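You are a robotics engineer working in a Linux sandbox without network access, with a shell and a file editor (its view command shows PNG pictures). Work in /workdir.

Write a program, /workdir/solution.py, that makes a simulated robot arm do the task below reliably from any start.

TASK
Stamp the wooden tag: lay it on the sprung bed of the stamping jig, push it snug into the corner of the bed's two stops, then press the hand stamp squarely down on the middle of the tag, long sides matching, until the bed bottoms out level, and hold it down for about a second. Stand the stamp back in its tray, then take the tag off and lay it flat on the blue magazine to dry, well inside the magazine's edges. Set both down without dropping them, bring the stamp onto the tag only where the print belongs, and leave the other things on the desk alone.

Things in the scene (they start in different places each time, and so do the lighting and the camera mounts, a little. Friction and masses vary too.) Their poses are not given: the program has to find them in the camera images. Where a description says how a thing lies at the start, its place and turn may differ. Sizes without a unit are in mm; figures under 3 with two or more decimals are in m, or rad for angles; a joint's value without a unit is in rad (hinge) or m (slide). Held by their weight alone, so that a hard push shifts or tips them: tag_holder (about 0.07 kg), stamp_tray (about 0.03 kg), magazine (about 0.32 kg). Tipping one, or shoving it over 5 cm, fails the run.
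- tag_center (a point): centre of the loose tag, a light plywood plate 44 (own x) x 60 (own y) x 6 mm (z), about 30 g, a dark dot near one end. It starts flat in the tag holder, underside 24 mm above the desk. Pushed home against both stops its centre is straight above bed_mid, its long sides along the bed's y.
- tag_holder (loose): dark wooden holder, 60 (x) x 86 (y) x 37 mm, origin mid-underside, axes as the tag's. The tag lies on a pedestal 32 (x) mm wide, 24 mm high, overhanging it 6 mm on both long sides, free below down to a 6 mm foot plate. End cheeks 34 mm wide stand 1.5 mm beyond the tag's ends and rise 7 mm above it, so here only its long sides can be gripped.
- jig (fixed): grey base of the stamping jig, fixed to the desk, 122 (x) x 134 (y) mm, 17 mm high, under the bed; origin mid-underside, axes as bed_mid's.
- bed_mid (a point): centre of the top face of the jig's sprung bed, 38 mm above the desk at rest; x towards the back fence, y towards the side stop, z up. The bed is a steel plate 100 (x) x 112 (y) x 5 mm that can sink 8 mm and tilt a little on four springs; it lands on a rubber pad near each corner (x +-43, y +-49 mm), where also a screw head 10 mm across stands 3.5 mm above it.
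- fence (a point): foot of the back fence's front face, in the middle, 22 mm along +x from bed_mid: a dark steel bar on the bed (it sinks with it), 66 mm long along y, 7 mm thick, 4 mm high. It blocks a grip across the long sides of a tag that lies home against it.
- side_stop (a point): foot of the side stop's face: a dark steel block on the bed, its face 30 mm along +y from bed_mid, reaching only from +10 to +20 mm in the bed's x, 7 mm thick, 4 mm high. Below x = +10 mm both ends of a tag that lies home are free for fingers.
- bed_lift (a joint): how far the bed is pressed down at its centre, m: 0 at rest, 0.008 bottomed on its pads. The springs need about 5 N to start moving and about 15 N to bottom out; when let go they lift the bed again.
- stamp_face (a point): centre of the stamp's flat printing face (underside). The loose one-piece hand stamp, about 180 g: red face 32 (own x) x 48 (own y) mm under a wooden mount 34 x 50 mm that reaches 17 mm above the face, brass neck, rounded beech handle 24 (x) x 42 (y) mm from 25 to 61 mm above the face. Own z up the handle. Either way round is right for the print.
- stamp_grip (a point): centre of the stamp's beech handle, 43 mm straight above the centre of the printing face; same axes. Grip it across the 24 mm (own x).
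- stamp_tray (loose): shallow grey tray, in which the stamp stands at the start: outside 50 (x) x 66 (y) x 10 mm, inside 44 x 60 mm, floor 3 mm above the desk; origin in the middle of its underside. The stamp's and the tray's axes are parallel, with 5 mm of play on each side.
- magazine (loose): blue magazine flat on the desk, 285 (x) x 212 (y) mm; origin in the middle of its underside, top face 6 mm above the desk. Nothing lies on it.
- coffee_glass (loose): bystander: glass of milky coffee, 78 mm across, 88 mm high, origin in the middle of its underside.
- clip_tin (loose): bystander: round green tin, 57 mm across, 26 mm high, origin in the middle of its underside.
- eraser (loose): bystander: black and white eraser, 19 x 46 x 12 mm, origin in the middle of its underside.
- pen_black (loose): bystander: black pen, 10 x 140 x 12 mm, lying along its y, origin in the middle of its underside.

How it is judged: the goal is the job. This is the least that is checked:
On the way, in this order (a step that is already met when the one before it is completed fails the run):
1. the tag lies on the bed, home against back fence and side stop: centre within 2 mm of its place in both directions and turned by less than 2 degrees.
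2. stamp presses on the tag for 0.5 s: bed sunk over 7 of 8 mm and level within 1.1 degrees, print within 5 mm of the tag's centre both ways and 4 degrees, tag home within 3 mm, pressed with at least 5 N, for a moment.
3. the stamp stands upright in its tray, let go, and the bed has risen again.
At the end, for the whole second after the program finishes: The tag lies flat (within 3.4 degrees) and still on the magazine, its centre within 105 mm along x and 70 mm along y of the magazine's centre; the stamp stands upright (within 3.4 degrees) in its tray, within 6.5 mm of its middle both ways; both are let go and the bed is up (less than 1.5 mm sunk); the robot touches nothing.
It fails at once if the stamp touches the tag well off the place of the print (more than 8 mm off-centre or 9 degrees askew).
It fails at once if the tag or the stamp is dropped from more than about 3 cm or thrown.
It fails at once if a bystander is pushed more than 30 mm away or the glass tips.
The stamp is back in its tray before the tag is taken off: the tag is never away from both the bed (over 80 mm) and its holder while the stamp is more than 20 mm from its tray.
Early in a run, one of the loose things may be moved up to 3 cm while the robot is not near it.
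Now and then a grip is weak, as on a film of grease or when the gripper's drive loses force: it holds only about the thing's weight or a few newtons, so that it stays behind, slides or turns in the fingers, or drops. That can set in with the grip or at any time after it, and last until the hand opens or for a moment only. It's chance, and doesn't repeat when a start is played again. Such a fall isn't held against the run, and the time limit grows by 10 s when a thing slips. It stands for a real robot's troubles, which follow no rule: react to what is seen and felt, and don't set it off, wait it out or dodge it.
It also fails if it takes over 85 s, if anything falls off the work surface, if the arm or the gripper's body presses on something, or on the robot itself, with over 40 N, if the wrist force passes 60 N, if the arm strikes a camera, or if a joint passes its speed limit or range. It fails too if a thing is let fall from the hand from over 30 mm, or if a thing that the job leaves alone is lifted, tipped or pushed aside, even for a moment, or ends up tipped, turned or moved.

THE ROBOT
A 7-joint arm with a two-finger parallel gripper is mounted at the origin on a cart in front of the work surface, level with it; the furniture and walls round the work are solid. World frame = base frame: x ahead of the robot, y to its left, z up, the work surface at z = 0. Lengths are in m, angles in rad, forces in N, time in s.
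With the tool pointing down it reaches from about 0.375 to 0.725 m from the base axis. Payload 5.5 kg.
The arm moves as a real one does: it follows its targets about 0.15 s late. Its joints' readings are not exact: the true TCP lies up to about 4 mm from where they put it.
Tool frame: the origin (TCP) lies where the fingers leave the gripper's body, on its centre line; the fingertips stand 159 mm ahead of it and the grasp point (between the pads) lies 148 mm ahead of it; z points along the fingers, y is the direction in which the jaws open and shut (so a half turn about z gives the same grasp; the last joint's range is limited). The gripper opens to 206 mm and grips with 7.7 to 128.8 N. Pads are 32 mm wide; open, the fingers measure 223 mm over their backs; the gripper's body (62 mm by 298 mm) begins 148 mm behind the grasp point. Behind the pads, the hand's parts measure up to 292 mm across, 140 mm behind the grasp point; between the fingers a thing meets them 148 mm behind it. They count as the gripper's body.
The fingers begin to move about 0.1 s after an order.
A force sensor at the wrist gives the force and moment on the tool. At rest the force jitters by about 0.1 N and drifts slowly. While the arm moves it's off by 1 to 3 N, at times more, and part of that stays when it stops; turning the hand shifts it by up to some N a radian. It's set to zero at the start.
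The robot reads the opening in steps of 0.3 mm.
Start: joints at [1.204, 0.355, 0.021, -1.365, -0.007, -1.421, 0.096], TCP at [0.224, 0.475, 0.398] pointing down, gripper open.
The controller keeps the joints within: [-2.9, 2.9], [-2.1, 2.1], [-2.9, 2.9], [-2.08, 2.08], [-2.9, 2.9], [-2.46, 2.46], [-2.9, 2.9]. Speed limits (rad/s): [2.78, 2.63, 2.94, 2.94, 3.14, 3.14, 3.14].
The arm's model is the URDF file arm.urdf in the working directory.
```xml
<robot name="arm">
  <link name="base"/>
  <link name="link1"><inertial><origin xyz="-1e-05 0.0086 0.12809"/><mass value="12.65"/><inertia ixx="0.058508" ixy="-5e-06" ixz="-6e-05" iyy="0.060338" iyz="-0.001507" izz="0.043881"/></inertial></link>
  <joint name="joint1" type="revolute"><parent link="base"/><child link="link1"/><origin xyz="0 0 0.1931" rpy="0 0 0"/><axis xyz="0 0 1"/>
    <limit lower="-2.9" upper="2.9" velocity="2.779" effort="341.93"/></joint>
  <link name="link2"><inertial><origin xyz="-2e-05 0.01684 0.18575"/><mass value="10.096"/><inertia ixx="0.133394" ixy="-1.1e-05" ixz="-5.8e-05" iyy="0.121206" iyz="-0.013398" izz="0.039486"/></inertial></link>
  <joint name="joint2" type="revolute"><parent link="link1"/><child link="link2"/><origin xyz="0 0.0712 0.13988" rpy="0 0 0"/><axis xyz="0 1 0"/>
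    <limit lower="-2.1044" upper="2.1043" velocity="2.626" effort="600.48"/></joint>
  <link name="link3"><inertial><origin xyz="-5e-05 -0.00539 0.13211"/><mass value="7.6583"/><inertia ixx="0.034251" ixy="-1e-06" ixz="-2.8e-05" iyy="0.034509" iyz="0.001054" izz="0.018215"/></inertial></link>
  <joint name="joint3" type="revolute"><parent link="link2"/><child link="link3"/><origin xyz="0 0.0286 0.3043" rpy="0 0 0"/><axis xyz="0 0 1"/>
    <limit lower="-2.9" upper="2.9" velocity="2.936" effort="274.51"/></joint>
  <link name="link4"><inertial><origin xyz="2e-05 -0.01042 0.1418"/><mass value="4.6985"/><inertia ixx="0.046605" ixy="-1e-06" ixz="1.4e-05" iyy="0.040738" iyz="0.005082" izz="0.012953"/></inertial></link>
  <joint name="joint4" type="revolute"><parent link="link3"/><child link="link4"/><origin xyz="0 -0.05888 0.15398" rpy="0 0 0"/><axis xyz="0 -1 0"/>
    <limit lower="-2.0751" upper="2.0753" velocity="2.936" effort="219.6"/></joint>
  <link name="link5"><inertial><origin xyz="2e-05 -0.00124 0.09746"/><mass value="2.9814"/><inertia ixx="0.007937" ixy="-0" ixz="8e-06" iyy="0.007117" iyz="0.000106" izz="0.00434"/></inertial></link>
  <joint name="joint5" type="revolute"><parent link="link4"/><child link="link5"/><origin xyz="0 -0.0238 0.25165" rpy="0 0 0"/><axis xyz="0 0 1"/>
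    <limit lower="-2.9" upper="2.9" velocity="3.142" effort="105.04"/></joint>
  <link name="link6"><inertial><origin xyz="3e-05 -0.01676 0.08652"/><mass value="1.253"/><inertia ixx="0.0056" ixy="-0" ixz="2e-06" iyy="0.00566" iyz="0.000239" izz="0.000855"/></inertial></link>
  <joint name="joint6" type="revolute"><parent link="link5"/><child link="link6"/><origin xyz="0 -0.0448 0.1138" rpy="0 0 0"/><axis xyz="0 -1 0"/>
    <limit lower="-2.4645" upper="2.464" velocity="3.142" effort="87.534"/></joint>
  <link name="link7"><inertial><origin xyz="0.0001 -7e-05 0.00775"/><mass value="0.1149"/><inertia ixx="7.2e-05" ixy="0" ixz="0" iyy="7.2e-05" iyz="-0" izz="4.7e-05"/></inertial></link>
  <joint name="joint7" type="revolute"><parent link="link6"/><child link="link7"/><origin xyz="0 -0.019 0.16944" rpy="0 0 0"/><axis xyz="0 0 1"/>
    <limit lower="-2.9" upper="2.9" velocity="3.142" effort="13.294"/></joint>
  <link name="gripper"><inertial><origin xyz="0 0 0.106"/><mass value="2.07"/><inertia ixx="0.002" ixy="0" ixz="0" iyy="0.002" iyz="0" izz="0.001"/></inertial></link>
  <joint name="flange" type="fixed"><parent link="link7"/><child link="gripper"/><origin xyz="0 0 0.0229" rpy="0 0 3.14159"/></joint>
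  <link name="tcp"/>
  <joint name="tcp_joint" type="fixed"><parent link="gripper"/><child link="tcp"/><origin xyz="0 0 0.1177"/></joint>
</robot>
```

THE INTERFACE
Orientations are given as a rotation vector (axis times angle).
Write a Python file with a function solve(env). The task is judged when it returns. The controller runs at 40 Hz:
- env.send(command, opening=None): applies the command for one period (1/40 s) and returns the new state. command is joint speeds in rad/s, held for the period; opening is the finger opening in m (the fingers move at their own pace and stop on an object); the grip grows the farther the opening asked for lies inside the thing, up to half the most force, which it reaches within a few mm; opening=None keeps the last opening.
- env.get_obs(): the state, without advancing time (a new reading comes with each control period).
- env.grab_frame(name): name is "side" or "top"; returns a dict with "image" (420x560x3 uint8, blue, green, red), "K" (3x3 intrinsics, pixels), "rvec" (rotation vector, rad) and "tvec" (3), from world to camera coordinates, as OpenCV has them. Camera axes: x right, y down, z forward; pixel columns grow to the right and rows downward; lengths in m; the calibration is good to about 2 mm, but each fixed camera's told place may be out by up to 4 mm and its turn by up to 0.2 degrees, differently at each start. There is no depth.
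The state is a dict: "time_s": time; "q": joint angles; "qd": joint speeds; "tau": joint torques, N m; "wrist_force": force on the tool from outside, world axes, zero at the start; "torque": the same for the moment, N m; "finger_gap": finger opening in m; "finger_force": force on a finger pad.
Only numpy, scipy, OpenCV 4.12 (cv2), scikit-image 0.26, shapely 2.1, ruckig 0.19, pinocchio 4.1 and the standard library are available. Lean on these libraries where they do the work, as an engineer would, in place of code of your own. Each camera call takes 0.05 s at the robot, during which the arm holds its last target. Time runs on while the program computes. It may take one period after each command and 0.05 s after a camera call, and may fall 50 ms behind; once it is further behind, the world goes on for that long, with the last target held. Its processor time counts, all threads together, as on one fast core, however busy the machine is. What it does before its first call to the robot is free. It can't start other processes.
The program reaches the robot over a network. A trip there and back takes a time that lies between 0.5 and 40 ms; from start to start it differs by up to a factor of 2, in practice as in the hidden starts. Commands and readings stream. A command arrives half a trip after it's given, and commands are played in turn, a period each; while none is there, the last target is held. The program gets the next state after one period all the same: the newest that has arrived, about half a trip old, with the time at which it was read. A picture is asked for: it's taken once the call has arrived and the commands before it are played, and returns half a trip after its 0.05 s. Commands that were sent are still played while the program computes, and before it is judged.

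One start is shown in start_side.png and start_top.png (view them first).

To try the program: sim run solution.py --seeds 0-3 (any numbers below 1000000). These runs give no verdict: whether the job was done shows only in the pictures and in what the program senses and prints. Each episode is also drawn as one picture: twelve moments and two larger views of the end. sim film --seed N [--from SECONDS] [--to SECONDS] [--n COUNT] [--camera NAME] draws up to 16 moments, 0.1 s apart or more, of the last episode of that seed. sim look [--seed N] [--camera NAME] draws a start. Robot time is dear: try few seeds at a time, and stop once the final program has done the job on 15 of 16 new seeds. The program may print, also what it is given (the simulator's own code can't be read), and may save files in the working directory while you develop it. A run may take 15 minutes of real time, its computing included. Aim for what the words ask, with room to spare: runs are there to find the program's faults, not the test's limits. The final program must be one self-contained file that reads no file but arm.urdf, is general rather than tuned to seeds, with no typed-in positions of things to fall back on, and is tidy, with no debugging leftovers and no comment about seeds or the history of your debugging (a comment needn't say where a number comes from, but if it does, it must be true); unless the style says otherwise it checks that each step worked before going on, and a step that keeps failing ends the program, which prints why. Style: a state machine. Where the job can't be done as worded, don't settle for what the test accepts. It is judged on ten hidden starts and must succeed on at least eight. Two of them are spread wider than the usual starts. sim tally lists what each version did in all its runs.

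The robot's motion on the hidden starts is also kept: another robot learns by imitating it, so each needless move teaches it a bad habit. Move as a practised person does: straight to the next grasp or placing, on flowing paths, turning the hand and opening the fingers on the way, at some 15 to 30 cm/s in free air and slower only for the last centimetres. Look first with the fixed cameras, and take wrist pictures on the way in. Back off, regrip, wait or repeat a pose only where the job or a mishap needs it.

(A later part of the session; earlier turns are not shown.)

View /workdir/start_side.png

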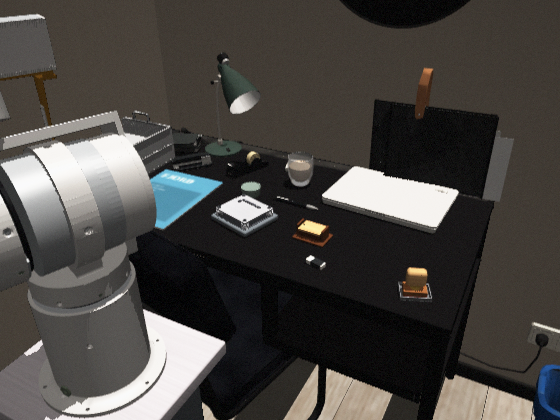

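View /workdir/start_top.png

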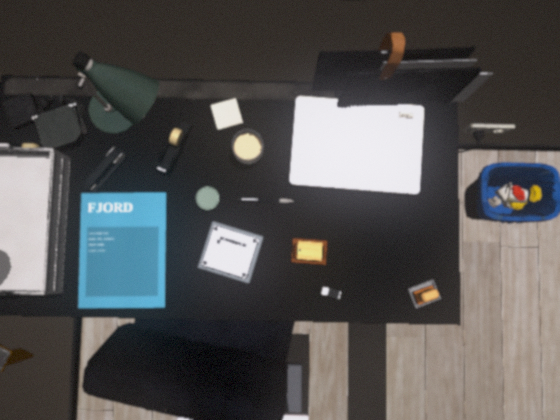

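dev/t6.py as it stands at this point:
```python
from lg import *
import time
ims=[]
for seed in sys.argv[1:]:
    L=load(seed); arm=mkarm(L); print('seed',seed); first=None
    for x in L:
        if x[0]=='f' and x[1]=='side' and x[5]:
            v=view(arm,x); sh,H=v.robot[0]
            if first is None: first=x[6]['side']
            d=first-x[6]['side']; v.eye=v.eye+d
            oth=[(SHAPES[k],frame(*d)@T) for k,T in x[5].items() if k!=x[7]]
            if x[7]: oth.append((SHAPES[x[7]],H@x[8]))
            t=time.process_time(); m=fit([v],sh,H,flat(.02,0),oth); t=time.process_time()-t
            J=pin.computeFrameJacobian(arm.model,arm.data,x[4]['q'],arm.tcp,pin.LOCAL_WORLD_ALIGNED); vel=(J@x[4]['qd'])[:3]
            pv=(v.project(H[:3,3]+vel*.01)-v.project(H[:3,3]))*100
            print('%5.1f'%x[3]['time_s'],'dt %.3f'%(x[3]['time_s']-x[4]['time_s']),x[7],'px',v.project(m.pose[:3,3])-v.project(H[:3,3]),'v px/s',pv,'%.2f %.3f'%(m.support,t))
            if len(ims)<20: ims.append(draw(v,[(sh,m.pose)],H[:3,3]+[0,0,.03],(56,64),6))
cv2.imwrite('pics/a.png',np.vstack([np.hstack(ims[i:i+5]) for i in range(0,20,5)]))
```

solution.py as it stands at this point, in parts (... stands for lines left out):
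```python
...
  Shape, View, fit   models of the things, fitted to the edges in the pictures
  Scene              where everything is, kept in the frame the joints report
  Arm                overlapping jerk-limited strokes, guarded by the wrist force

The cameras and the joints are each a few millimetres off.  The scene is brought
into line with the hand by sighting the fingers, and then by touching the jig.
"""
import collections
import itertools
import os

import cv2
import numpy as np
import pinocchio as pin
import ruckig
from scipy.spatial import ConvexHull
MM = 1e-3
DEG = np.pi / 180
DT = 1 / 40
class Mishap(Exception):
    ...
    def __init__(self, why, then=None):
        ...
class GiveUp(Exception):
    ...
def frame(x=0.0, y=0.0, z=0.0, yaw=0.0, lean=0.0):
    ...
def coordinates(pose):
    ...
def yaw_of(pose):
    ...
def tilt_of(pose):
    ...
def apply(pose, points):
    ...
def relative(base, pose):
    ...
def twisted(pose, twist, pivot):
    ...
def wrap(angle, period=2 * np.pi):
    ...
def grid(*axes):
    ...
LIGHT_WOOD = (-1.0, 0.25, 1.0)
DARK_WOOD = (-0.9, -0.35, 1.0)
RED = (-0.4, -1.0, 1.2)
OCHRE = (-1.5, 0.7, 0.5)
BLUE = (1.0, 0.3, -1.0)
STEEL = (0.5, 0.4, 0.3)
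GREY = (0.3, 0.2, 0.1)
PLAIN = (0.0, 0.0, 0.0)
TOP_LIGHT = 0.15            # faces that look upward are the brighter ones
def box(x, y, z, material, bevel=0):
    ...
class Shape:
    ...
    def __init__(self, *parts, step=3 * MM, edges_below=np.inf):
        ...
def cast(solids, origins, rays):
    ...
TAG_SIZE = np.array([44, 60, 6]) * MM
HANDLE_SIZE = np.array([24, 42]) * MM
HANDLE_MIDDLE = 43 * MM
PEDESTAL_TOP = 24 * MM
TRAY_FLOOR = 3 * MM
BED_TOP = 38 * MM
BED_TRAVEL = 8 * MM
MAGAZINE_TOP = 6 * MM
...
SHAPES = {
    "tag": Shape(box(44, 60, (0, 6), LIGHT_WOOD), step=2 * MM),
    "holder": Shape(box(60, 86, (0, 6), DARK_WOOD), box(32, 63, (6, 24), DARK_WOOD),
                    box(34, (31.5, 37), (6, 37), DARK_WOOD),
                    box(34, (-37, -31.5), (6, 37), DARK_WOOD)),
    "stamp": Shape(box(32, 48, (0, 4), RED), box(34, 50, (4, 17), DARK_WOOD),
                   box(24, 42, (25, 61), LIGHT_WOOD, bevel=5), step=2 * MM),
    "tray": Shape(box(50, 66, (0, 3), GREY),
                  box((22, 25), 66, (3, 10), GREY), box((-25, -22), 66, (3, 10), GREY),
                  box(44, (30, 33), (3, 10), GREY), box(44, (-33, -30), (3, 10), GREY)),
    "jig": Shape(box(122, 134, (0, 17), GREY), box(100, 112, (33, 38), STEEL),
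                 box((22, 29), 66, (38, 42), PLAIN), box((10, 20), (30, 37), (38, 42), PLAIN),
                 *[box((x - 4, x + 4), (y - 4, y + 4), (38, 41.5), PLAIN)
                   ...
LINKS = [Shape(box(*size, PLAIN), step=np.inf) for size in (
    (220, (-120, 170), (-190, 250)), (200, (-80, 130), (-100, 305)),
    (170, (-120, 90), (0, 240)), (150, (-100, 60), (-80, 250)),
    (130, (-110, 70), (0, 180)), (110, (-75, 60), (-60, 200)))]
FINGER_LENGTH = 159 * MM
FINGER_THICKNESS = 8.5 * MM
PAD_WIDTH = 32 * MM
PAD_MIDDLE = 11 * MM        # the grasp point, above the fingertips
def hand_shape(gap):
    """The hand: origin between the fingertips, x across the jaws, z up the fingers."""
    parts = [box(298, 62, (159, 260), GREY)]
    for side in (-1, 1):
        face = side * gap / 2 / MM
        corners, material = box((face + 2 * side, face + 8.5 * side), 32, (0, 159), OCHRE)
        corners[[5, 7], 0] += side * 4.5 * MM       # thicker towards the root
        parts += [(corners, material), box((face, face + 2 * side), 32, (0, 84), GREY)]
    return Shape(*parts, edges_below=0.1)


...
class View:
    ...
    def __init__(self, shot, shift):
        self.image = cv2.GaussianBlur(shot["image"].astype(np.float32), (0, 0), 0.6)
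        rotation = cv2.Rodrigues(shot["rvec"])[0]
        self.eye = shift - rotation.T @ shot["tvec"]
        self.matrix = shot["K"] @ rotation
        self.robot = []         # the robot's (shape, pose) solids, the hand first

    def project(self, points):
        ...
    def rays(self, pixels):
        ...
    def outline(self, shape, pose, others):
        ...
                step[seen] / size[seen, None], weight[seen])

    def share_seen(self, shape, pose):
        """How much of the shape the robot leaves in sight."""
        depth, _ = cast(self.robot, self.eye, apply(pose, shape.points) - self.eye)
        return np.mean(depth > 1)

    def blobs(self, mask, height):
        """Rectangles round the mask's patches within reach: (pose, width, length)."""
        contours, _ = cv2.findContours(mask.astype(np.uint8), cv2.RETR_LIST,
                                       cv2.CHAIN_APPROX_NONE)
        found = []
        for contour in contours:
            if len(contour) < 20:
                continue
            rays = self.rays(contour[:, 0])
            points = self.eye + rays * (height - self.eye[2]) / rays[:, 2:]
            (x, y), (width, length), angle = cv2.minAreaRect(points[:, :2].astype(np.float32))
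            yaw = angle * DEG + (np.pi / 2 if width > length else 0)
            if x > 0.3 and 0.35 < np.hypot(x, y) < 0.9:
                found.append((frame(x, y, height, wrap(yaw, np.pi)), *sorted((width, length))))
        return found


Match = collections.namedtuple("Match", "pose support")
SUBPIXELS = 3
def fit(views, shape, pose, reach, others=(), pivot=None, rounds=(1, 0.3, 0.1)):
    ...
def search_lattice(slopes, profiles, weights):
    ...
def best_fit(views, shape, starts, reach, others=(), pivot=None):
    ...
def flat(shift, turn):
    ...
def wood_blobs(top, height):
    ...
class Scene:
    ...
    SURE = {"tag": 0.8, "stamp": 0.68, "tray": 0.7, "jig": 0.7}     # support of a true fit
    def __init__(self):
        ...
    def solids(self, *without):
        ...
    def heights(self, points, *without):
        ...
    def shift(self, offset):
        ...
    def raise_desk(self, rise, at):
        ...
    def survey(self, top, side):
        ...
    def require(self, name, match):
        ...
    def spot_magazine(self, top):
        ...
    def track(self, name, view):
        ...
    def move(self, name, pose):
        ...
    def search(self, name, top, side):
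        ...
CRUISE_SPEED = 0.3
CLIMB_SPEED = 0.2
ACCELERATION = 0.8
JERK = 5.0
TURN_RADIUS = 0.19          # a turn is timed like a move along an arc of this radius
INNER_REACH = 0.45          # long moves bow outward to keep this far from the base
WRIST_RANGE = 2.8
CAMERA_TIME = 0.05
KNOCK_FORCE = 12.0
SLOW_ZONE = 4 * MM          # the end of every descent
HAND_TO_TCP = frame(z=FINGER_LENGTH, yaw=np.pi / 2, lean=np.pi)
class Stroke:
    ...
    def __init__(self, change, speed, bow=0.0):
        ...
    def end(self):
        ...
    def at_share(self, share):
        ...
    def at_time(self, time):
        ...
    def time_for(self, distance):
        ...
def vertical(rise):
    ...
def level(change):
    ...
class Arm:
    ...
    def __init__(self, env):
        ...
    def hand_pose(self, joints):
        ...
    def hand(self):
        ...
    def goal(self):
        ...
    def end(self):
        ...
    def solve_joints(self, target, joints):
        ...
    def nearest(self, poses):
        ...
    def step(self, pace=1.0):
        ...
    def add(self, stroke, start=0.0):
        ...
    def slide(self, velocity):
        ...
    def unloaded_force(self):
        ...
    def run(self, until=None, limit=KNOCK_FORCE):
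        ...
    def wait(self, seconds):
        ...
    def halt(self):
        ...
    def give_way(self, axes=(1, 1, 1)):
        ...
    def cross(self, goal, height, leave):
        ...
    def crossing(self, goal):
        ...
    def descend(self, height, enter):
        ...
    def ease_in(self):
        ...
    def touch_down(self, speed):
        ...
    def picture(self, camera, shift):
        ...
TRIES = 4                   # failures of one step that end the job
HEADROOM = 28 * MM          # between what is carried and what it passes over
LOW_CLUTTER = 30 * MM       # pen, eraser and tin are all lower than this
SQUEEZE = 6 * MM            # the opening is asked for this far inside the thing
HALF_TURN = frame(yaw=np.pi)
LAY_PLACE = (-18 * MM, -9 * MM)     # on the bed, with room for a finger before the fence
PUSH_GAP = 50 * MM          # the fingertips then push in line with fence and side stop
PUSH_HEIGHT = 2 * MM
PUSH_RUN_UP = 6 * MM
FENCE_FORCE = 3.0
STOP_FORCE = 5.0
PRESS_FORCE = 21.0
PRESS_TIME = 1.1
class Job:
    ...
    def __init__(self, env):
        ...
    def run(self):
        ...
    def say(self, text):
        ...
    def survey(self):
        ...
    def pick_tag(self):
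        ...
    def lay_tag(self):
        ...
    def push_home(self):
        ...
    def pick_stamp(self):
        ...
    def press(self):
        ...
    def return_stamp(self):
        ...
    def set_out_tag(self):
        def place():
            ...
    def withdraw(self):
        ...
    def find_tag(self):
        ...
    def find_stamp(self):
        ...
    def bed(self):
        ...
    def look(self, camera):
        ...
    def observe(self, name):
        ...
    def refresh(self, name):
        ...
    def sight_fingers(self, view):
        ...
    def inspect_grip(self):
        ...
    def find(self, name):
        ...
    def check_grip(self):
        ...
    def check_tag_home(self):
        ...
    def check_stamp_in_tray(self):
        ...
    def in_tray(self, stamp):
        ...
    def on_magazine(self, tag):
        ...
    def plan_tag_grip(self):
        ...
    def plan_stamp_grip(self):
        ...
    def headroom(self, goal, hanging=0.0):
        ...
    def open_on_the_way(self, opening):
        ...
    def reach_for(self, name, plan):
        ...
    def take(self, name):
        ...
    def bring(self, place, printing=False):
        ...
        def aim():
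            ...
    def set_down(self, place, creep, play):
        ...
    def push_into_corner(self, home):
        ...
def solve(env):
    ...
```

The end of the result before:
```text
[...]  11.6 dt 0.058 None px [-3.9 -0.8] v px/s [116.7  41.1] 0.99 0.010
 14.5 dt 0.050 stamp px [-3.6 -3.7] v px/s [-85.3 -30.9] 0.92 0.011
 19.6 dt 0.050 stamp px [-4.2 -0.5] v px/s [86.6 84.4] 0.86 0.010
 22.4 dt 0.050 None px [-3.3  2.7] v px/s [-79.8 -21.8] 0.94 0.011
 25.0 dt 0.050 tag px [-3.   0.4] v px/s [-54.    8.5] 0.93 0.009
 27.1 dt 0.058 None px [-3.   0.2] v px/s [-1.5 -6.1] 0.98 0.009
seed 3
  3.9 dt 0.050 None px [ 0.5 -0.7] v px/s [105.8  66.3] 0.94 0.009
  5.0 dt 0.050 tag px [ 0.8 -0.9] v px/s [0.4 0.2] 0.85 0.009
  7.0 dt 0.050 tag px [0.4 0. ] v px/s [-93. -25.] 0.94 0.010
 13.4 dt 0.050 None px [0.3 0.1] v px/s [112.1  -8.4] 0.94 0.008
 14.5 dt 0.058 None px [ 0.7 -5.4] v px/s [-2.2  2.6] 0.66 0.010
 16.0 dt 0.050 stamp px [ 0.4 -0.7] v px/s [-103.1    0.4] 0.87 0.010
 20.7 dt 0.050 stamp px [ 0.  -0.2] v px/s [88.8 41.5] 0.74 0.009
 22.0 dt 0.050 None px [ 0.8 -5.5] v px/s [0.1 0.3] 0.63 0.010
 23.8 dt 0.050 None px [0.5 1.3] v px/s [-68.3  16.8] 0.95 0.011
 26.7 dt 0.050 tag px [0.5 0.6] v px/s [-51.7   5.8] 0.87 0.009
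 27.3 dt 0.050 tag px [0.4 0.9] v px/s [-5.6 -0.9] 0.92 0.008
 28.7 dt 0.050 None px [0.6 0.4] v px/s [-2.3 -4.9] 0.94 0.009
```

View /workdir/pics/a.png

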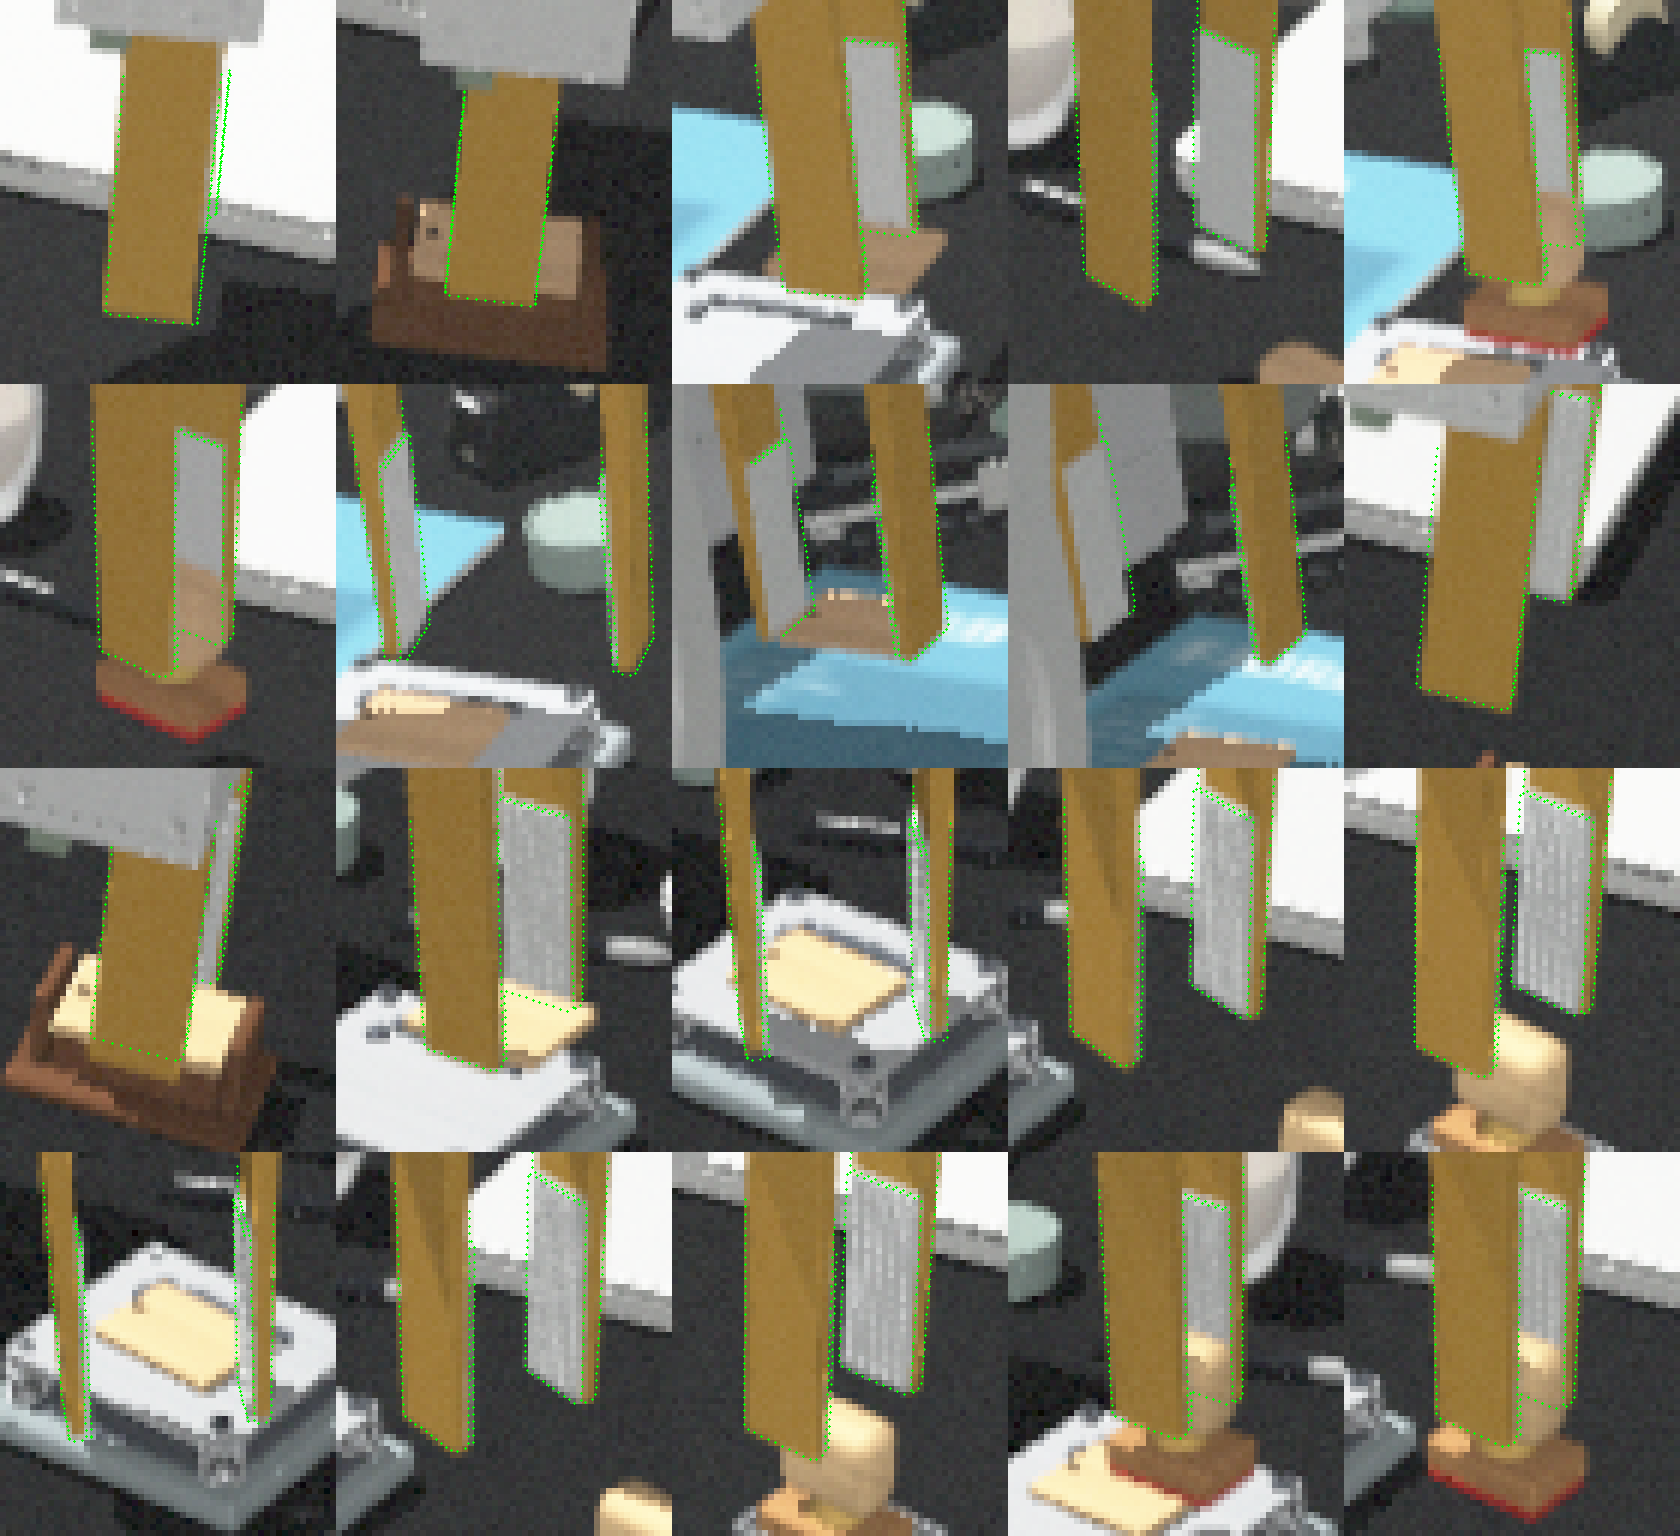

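```bash
cd /workdir; python - <<'E'
exec(open('dev/ed.py').read())
rep('''    def blobs(self, mask, height):''','''    def fingers_only(self):
        """A copy that shows nothing but how like the fingers' paint each pixel is."""
        other = copy.copy(self)
        other.image = np.zeros_like(self.image)
        u, v = self.project(self.robot[0][1][:3, 3]).astype(int)
        window = np.s_[max(v - 70, 0):max(v + 25, 0), max(u - 45, 0):max(u + 45, 0)]
        pixels = self.sharp[window]
        blue, green, red = pixels.transpose(2, 0, 1)
        likely = (red > 50) & (blue < 0.4 * red) & (np.abs(green - 0.68 * red) < 0.08 * red)
        if likely.sum() > 50:
            paint = np.median(pixels[likely], axis=0)
            shade = np.clip(pixels @ paint / (paint @ paint), 0.85, 1.3)
            distance = np.linalg.norm(pixels - shade[..., None] * paint, axis=2)
            alike = np.clip(1.5 - distance / (0.08 * np.linalg.norm(paint)), 0, 1)
            other.image[window] = cv2.GaussianBlur(alike, (0, 0), 0.7)[..., None] * np.multiply(OCHRE, 60)
        return other

    def blobs(self, mask, height):''')
rep('''        self.image = cv2.GaussianBlur(shot["image"].astype(np.float32), (0, 0), 0.6)''','''        self.sharp = shot["image"].astype(np.float32)
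        self.image = cv2.GaussianBlur(self.sharp, (0, 0), 0.6)''')
rep("import collections\n","import collections\nimport copy\n")
rep("32, (0, 84), GREY)]","32, (0, 84), PLAIN)]")
rep("box(298, 62, (159, 260), GREY)","box(298, 62, (151, 260), PLAIN)")
save()
s=open('dev/t6.py').read()
s=s.replace("m=fit([v],sh,H,flat(.02,0),oth)","w=v.fingers_only(); m=fit([w],sh,H,flat(.02,0),oth[-1:] if x[7] else []); v.raw=np.uint8(np.clip(w.image[...,1:2]*3,0,255)+v.raw*.45)")
open('dev/t6.py','w').write(s)
E
python dev/t6.py 0 2 1 3
```

View /workdir/pics/a.png

```text
seed 0
  3.8 dt 0.050 None px [-1.1 -1.2] v px/s [86.9 86.1] 0.71 0.051
  4.8 dt 0.050 tag px [-1.2 -1.4] v px/s [-0.3 -0.2] 1.00 0.011
  7.0 dt 0.050 tag px [ 0.3 -1.9] v px/s [-96.    2.7] 0.92 0.010
 13.5 dt 0.050 None px [-0.2 -1.4] v px/s [118.5  10.4] 0.99 0.012
 16.4 dt 0.058 stamp px [ 1.2 -1. ] v px/s [-96.6 -11.9] 0.87 0.013
 21.9 dt 0.050 stamp px [-0.2 -1.4] v px/s [93.3 58.3] 0.97 0.013
 24.9 dt 0.050 None px [ 0.7 -1.2] v px/s [-97.8   4.3] 0.99 0.012
 27.3 dt 0.050 tag px [ 0.9 -1.8] v px/s [-43.5  -0.6] 0.92 0.011
 29.4 dt 0.050 None px [ 1.1 -1.8] v px/s [-1.2 -6.2] 0.99 0.011
seed 2
  4.0 dt 0.050 None px [-1.3 -2. ] v px/s [81.1 93.8] 0.58 0.010
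  5.0 dt 0.050 tag px [-1.1 -1.3] v px/s [0.2 0.2] 0.59 0.011
  6.8 dt 0.050 tag px [-0.6 -2.2] v px/s [-100.5   -4.5] 0.95 0.011
 12.6 dt 0.050 None px [-1.  -0.7] v px/s [-0.1  0.2] 0.93 0.010
 17.0 dt 0.050 None px [-1.6 -1.5] v px/s [120.6  23.3] 0.97 0.011
 17.9 dt 0.050 None px [-1.  -1.9] v px/s [ -0.7 -27.7] 0.98 0.011
 22.6 dt 0.050 None px [-0.7  2.2] v px/s [-0.3  0.8] 0.86 0.010
 26.4 dt 0.050 None px [-1.1 -1.5] v px/s [118.2  24.7] 0.99 0.011
 27.2 dt 0.050 None px [-1.  -1.8] v px/s [ -3.6 -22.9] 0.98 0.012
 29.8 dt 0.050 stamp px [-0.6 -1.9] v px/s [-92.9 -27.5] 0.97 0.012
 34.5 dt 0.050 stamp px [-1.3 -2.3] v px/s [90.6 75.3] 0.95 0.012
seed 1
  3.1 dt 0.050 None px [-3.6 -0.6] v px/s [107.4  53.9] 0.99 0.010
  4.2 dt 0.050 tag px [-3.5 -0.4] v px/s [0.4 0.6] 0.94 0.010
  5.4 dt 0.050 tag px [-3.6 -1.2] v px/s [-96.2 -17. ] 0.94 0.010
 11.6 dt 0.058 None px [-3.9 -1.1] v px/s [116.7  41.1] 0.98 0.010
 14.5 dt 0.050 stamp px [-3.6 -3.7] v px/s [-85.3 -30.9] 0.82 0.009
 19.6 dt 0.050 stamp px [-4.1 -0.3] v px/s [86.6 84.4] 0.85 0.010
 22.4 dt 0.050 None px [-3.3  2.1] v px/s [-79.8 -21.8] 0.88 0.010
 25.0 dt 0.050 tag px [-3.1 -0.7] v px/s [-54.    8.5] 0.93 0.012
 27.1 dt 0.058 None px [-3.1 -0.6] v px/s [-1.5 -6.1] 0.99 0.012
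seed 3
  3.9 dt 0.050 None px [ 0.7 -1.3] v px/s [105.8  66.3] 0.99 0.012
  5.0 dt 0.050 tag px [ 0.9 -0.9] v px/s [0.4 0.2] 0.94 0.013
  7.0 dt 0.050 tag px [ 0.4 -0.7] v px/s [-93. -25.] 0.91 0.012
 13.4 dt 0.050 None px [ 0.4 -0.8] v px/s [112.1  -8.4] 0.89 0.012
 14.5 dt 0.058 None px [0.4 0.4] v px/s [-2.2  2.6] 0.58 0.013
 16.0 dt 0.050 stamp px [ 0.4 -0.6] v px/s [-103.1    0.4] 0.88 0.012
 20.7 dt 0.050 stamp px [0.3 0.4] v px/s [88.8 41.5] 0.61 0.012
 22.0 dt 0.050 None px [ 0.7 -0.1] v px/s [0.1 0.3] 0.58 0.011
 23.8 dt 0.050 None px [0.3 1.1] v px/s [-68.3  16.8] 0.98 0.010
 26.7 dt 0.050 tag px [ 0.6 -0.7] v px/s [-51.7   5.8] 0.92 0.010
 27.3 dt 0.050 tag px [ 0.5 -0.3] v px/s [-5.6 -0.9] 0.92 0.010
 28.7 dt 0.050 None px [ 0.5 -0. ] v px/s [-2.3 -4.9] 1.00 0.011
```

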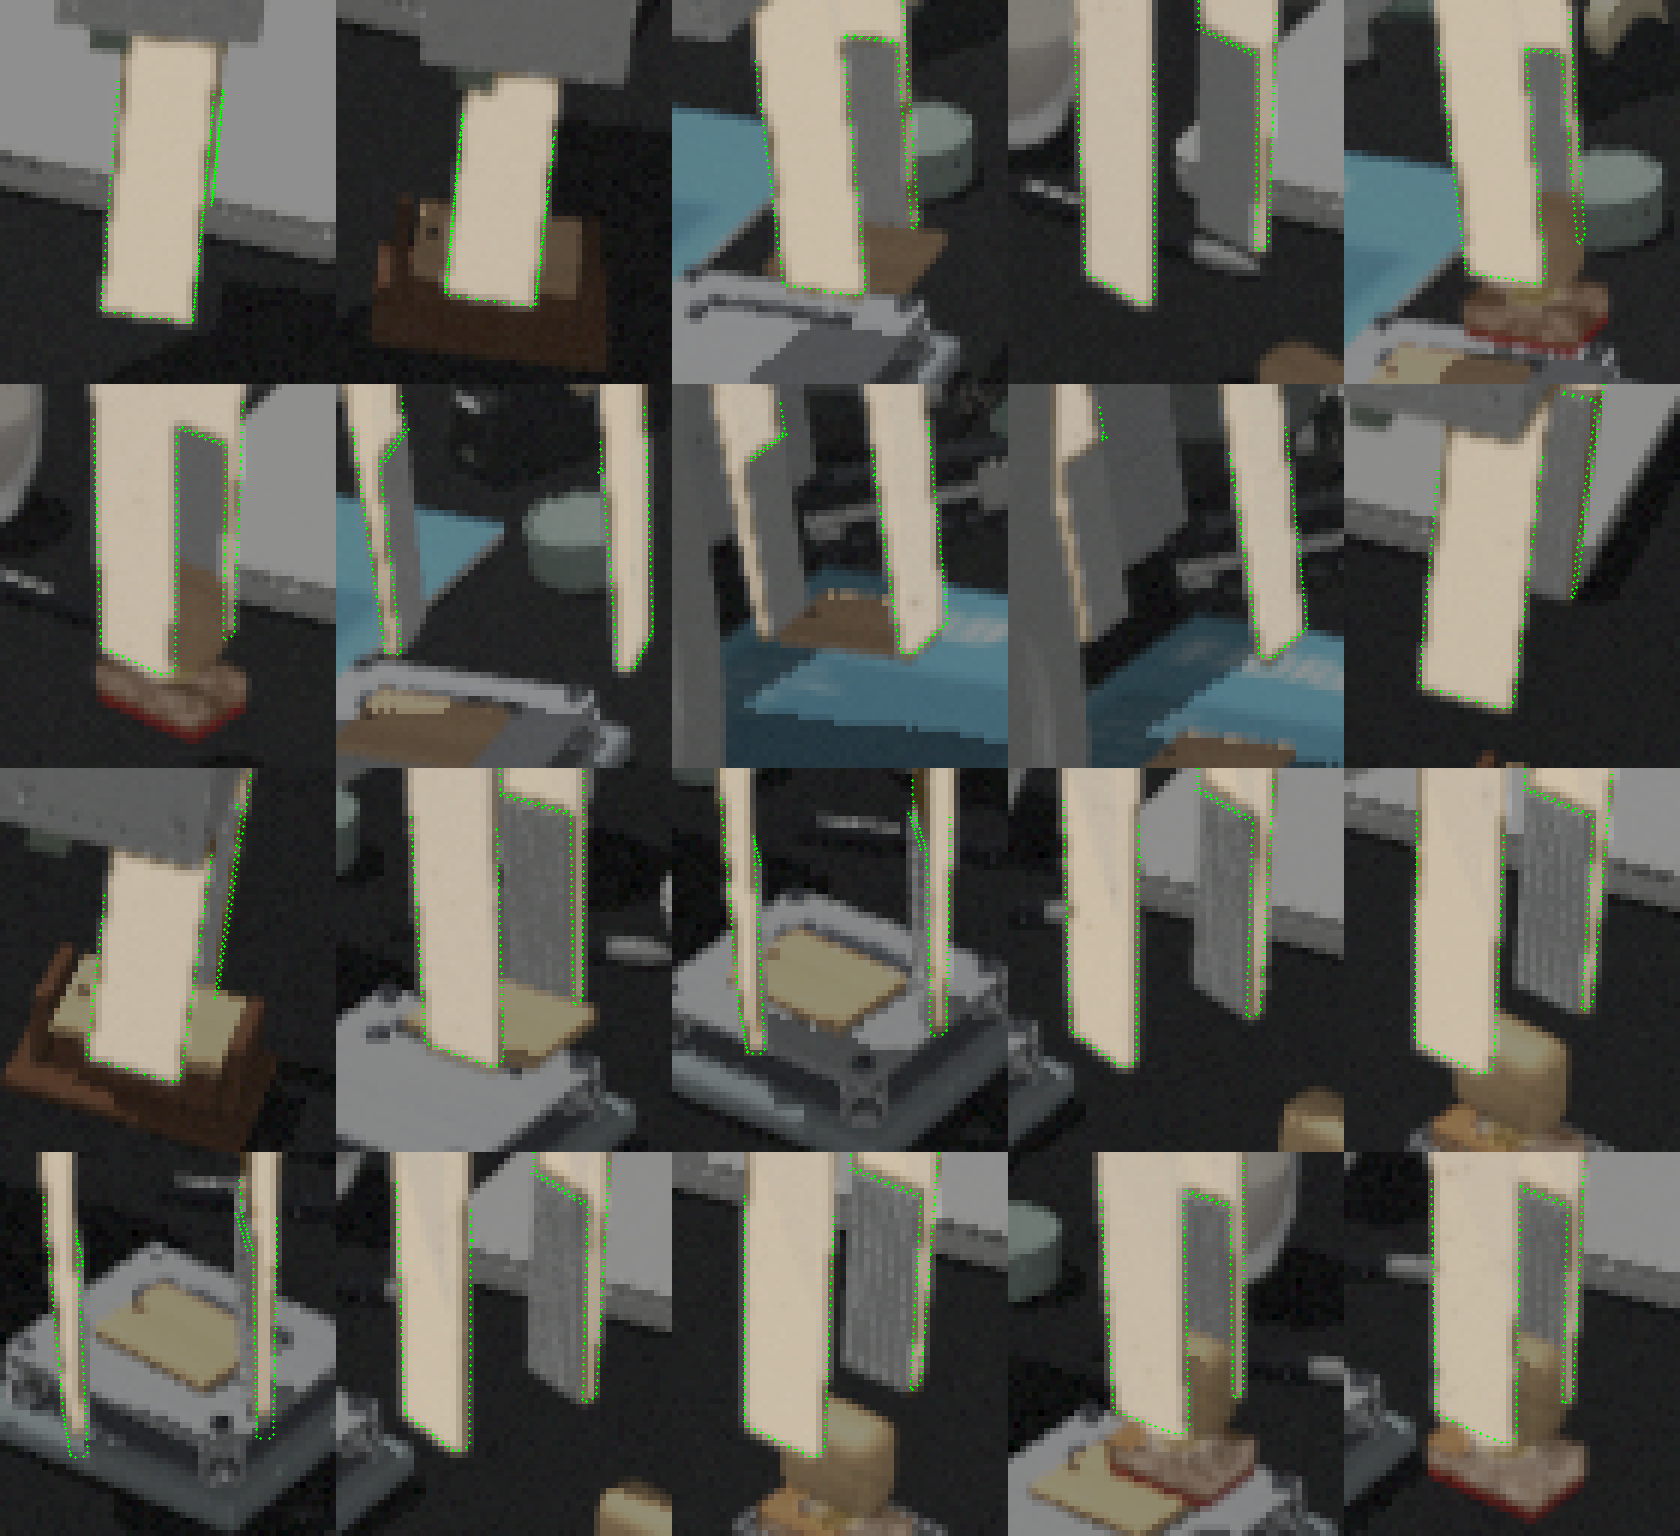

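```bash
cd /workdir; python dev/lg.py 3 26.5 28.2 1 magazine; sim film --seed 3 --from 26.6 --to 28.2 --n 8
```

View /workdir/pics/film_23_3.png

```text
26.508 cmd [ 24.  -15.7  58.8] act [ 53.8 -24.2  74.5] 4.0 F [ 0.7 -0.9  0.6] gap 59.0 64
26.533 cmd [ 19.6 -14.5  55.2] act [ 46.8 -21.9  73.6] 4.0 F [ 0.6 -0.8  1. ] gap 59.0 64
26.558 cmd [ 15.7 -13.3  51.4] act [ 40.  -19.7  72.2] 4.0 F [ 0.1 -0.6  1.8] gap 59.0 64
26.583 cmd [ 12.2 -12.3  47.5] act [ 33.6 -17.6  70.5] 4.0 F [0.1 0.2 1.6] gap 59.0 64
26.608 cmd [  9.2 -11.5  43.4] act [ 27.6 -15.7  68.2] 4.1 F [0.  1.9 1. ] gap 59.0 64
    pic side 26.6083 26.6583
    ##   fingers [-1.5 -1.3] 0.86
    ##   slip [-1.3  0.3] -5.0 0.87
    ##   the tag has shifted in the fingers
26.683 cmd [  7.  -10.8  39.8] act [ 13.5 -13.4  59.2] 4.1 F [-2.1  1.5 -0.7] gap 59.0 64
26.708 cmd [  5.4 -10.4  36.8] act [ 10.4 -13.6  55.8] 4.2 F [-1.8  0.5 -0.1] gap 59.0 64
26.733 cmd [  4.3 -10.   34.3] act [  8.1 -13.8  52.5] 4.2 F [-0.4 -0.1 -0.3] gap 59.0 64
26.758 cmd [ 3.5 -9.8 32.3] act [  6.2 -13.9  49.3] 4.1 F [-0.6  0.7 -1. ] gap 59.0 64
26.783 cmd [ 3.  -9.7 30.9] act [  4.8 -13.8  46.2] 4.1 F [-1.   0.8 -1. ] gap 59.0 64
26.808 cmd [ 2.7 -9.6 29.9] act [  3.9 -13.6  43.1] 4.1 F [-0.2  1.3 -0.9] gap 59.0 64
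26.833 cmd [ 2.6 -9.5 29.4] act [  3.4 -13.3  40.3] 4.0 F [-0.1  0.4 -1.2] gap 59.0 64
26.858 cmd [ 2.6 -9.5 29.4] act [  3.  -12.9  37.8] 4.0 F [ 0.6  0.4 -1.3] gap 59.0 64
26.883 cmd [ 2.6 -9.5 29.5] act [  2.8 -12.5  35.7] 4.0 F [ 0.4  0.7 -1.9] gap 59.0 64
26.908 cmd [ 2.6 -9.5 29.5] act [  2.8 -12.1  33.9] 3.9 F [ 0.4  0.7 -2.1] gap 59.0 64
26.933 cmd [ 2.5 -9.5 29.8] act [  2.9 -11.8  32.6] 3.9 F [ 0.7  0.1 14.4] gap 59.0 64
26.958 cmd [  2.8 -11.1  31.8] act [  3.  -11.5  31.7] 3.9 F [-0.3 -0.6 18. ] gap 59.0 64
26.983 cmd [  2.9 -11.8  32.6] act [  3.1 -11.1  31.3] 3.9 F [ 1.4  0.5 13.4] gap 59.0 64
    ##   the hand ran into something
    ## set_out_tag
27.008 cmd [  2.9 -11.8  32.6] act [  3.  -10.8  31.2] 3.9 F [ 2.1 -0.3  7.9] gap 59.0 64
27.033 cmd [  2.9 -11.8  32.7] act [  2.9 -10.4  31.2] 3.8 F [1.2 0.7 8.6] gap 59.0 64
27.058 cmd [  2.8 -11.7  32.9] act [  2.8 -10.3  31.2] 3.8 F [1.7 0.7 7.3] gap 59.0 64
27.083 cmd [  2.8 -11.6  33.2] act [  2.8 -10.2  31.3] 3.8 F [1.3 0.9 6.6] gap 59.0 64
27.108 cmd [  2.7 -11.3  33.7] act [  2.9 -10.2  31.3] 3.8 F [0.8 0.9 5.6] gap 59.0 64
27.133 cmd [  2.5 -11.   34.2] act [  2.9 -10.2  31.5] 3.7 F [0.8 0.3 4.7] gap 59.0 64
27.158 cmd [  2.3 -10.7  34.8] act [  2.9 -10.1  31.6] 3.7 F [ 1.2 -0.1  3.6] gap 59.0 64
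27.183 cmd [  2.1 -10.2  35.2] act [ 2.9 -9.8 31.7] 3.7 F [ 1.4 -0.1  1.9] gap 59.0 64
27.208 cmd [ 1.8 -9.8 35.5] act [ 2.8 -9.3 31.9] 3.6 F [1.1 0.2 0.3] gap 59.0 64
27.233 cmd [ 1.6 -9.3 35.4] act [ 2.6 -8.6 32.3] 3.6 F [ 0.8  0.8 -0.8] gap 59.0 64
27.258 cmd [ 1.3 -8.9 35. ] act [ 2.4 -7.8 32.6] 3.6 F [ 0.5  0.8 -1.3] gap 59.0 64
27.283 cmd [ 1.1 -8.4 34.4] act [ 2.3 -7.1 32.9] 3.6 F [ 0.4  1.  -0.6] gap 59.0 64
    pic side 27.2833 27.3333
    ##   fingers [-2.1 -1.8] 0.92
    ##   slip [-0.5 -0.9] 3.8 0.91
27.358 cmd [ 0.9 -8.1 33.5] act [ 2.  -6.8 33.5] 3.6 F [ 0.5  1.4 -0.1] gap 59.0 64
27.383 cmd [ 0.7 -7.7 32.2] act [ 2.2 -7.7 33.5] 3.7 F [0.7 0.6 0.1] gap 59.0 64
27.408 cmd [ 0.6 -7.3 30.7] act [ 2.4 -8.8 33.3] 3.7 F [ 0.7 -0.4  0.9] gap 59.0 64
27.433 cmd [ 0.5 -7.  28.9] act [ 2.5 -9.5 33.1] 3.7 F [ 1.1 -0.1  4.6] gap 59.0 64
27.458 cmd [ 0.5 -6.8 26.8] act [ 2.4 -9.7 32.9] 3.7 F [ 2.3 -1.3  7.8] gap 59.0 64
27.483 cmd [ 0.5 -6.8 24.4] act [ 2.2 -9.4 32.4] 3.8 F [ 1.8 -1.1 12. ] gap 59.0 64
27.508 cmd [ 0.5 -6.8 30. ] act [ 1.9 -8.8 31.9] 3.8 F [ 2.1 -1.3 17.9] gap 59.0 65
27.533 cmd [ 0.5 -6.8 32.4] act [ 1.6 -8.2 31.2] 3.8 F [ 2.4 -2.1 25.6] gap 59.0 66
27.558 cmd [ 0.5 -6.8 32.4] act [ 1.6 -8.  30.4] 3.8 F [ 1.1 -1.8 28.5] gap 59.0 66
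27.583 cmd [ 0.5 -6.8 32.4] act [ 1.5 -8.  30. ] 3.9 F [ 0.3  1.5 24.3] gap 59.0 66
27.608 cmd [ 0.5 -6.8 32.4] act [ 1.5 -8.  29.9] 3.9 F [ 1.3  2.4 17.2] gap 59.0 65
27.633 cmd [ 0.5 -6.8 32.4] act [ 1.4 -8.  30.1] 3.9 F [ 2.5  2.  10.6] gap 59.0 65
27.658 cmd [ 0.5 -6.8 32.4] act [ 1.4 -7.9 30.4] 3.9 F [ 2.4 -0.2  7.3] gap 59.0 64
27.683 cmd [ 0.5 -6.8 32.4] act [ 1.3 -7.8 30.8] 3.8 F [1.3 0.  6.5] gap 59.0 64
27.708 cmd [ 0.5 -6.8 31.3] act [ 1.2 -7.7 31. ] 3.8 F [ 1.6 -0.1  6.2] gap 59.0 64
27.733 cmd [ 0.5 -6.8 30.8] act [ 1.1 -7.6 31.2] 3.8 F [1.7 0.1 6.3] gap 59.0 64
    ##   miss 24.6 at [-0.9 -0.6]
27.758 cmd [ 0.5 -6.8 30.8] act [ 1.2 -7.6 31.3] 3.8 F [1.7 0.2 7.3] gap 59.0 64
27.783 cmd [ 0.5 -6.8 30.8] act [ 1.1 -7.5 31.3] 3.8 F [ 2.1 -0.4  8.1] gap 59.0 64
27.808 cmd [ 0.5 -6.8 30.8] act [ 1.  -7.4 31.3] 3.8 F [-0.6 -0.7  1.2] gap 60.7 1
27.833 cmd [ 0.5 -6.8 30.8] act [ 0.8 -7.  31.3] 3.8 F [-3.4 -0.   4.4] gap 64.5 2
    ## withdraw
27.858 cmd [ 0.5 -6.8 30.8] act [ 0.4 -6.7 31.3] 3.8 F [-5.9 -0.7  6.3] gap 69.2 3
27.883 cmd [ 0.5 -6.8 30.9] act [ 0.2 -6.3 31.4] 3.8 F [-6.6 -0.4  7.4] gap 73.7 4
27.908 cmd [ 0.5 -6.8 31.1] act [ 0.  -6.1 31.4] 3.8 F [-6.9 -0.3  7.4] gap 76.2 4
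27.933 cmd [ 0.5 -6.8 31.6] act [-0.1 -6.  31.4] 3.8 F [-6.4  0.2  7.4] gap 77.8 4
27.958 cmd [ 0.5 -6.8 32.4] act [-0.2 -6.  31.4] 3.8 F [-7.3  0.2  7.5] gap 78.7 4
27.983 cmd [ 0.5 -6.8 33.6] act [-0.2 -6.  31.5] 3.8 F [-6.9  0.9  7.3] gap 79.2 4
28.008 cmd [ 0.5 -6.8 35.2] act [-0.3 -6.  31.4] 3.8 F [-6.7  1.1  7.2] gap 79.5 4
28.033 cmd [ 0.5 -6.8 37.4] act [-0.3 -6.  31.5] 3.8 F [-7.4  1.2  6.7] gap 79.8 4
28.058 cmd [ 0.5 -6.8 40. ] act [-0.3 -6.  31.5] 3.8 F [-5.2  0.8  4.9] gap 79.8 3
28.083 cmd [ 0.5 -6.8 43.2] act [-0.3 -5.9 31.8] 3.8 F [-2.1  0.3  1.9] gap 79.8 2
28.108 cmd [ 0.5 -6.8 46.7] act [-0.2 -6.  32.2] 3.8 F [ 0.4  2.4 -0.4] gap 79.8 0
28.133 cmd [ 0.5 -6.8 50.7] act [ 0.3 -6.8 32.9] 3.8 F [ 0.6  1.4 -2.5] gap 80.1 0
28.158 cmd [ 0.5 -6.8 54.8] act [ 1.  -7.8 34.1] 3.8 F [ 1.2  1.2 -2.8] gap 80.1 0
28.183 cmd [ 0.5 -6.8 59.2] act [ 1.8 -8.9 35.8] 3.8 F [ 1.7  0.3 -3.2] gap 80.1 0
picture: /workdir/pics/part_1_3.png
```

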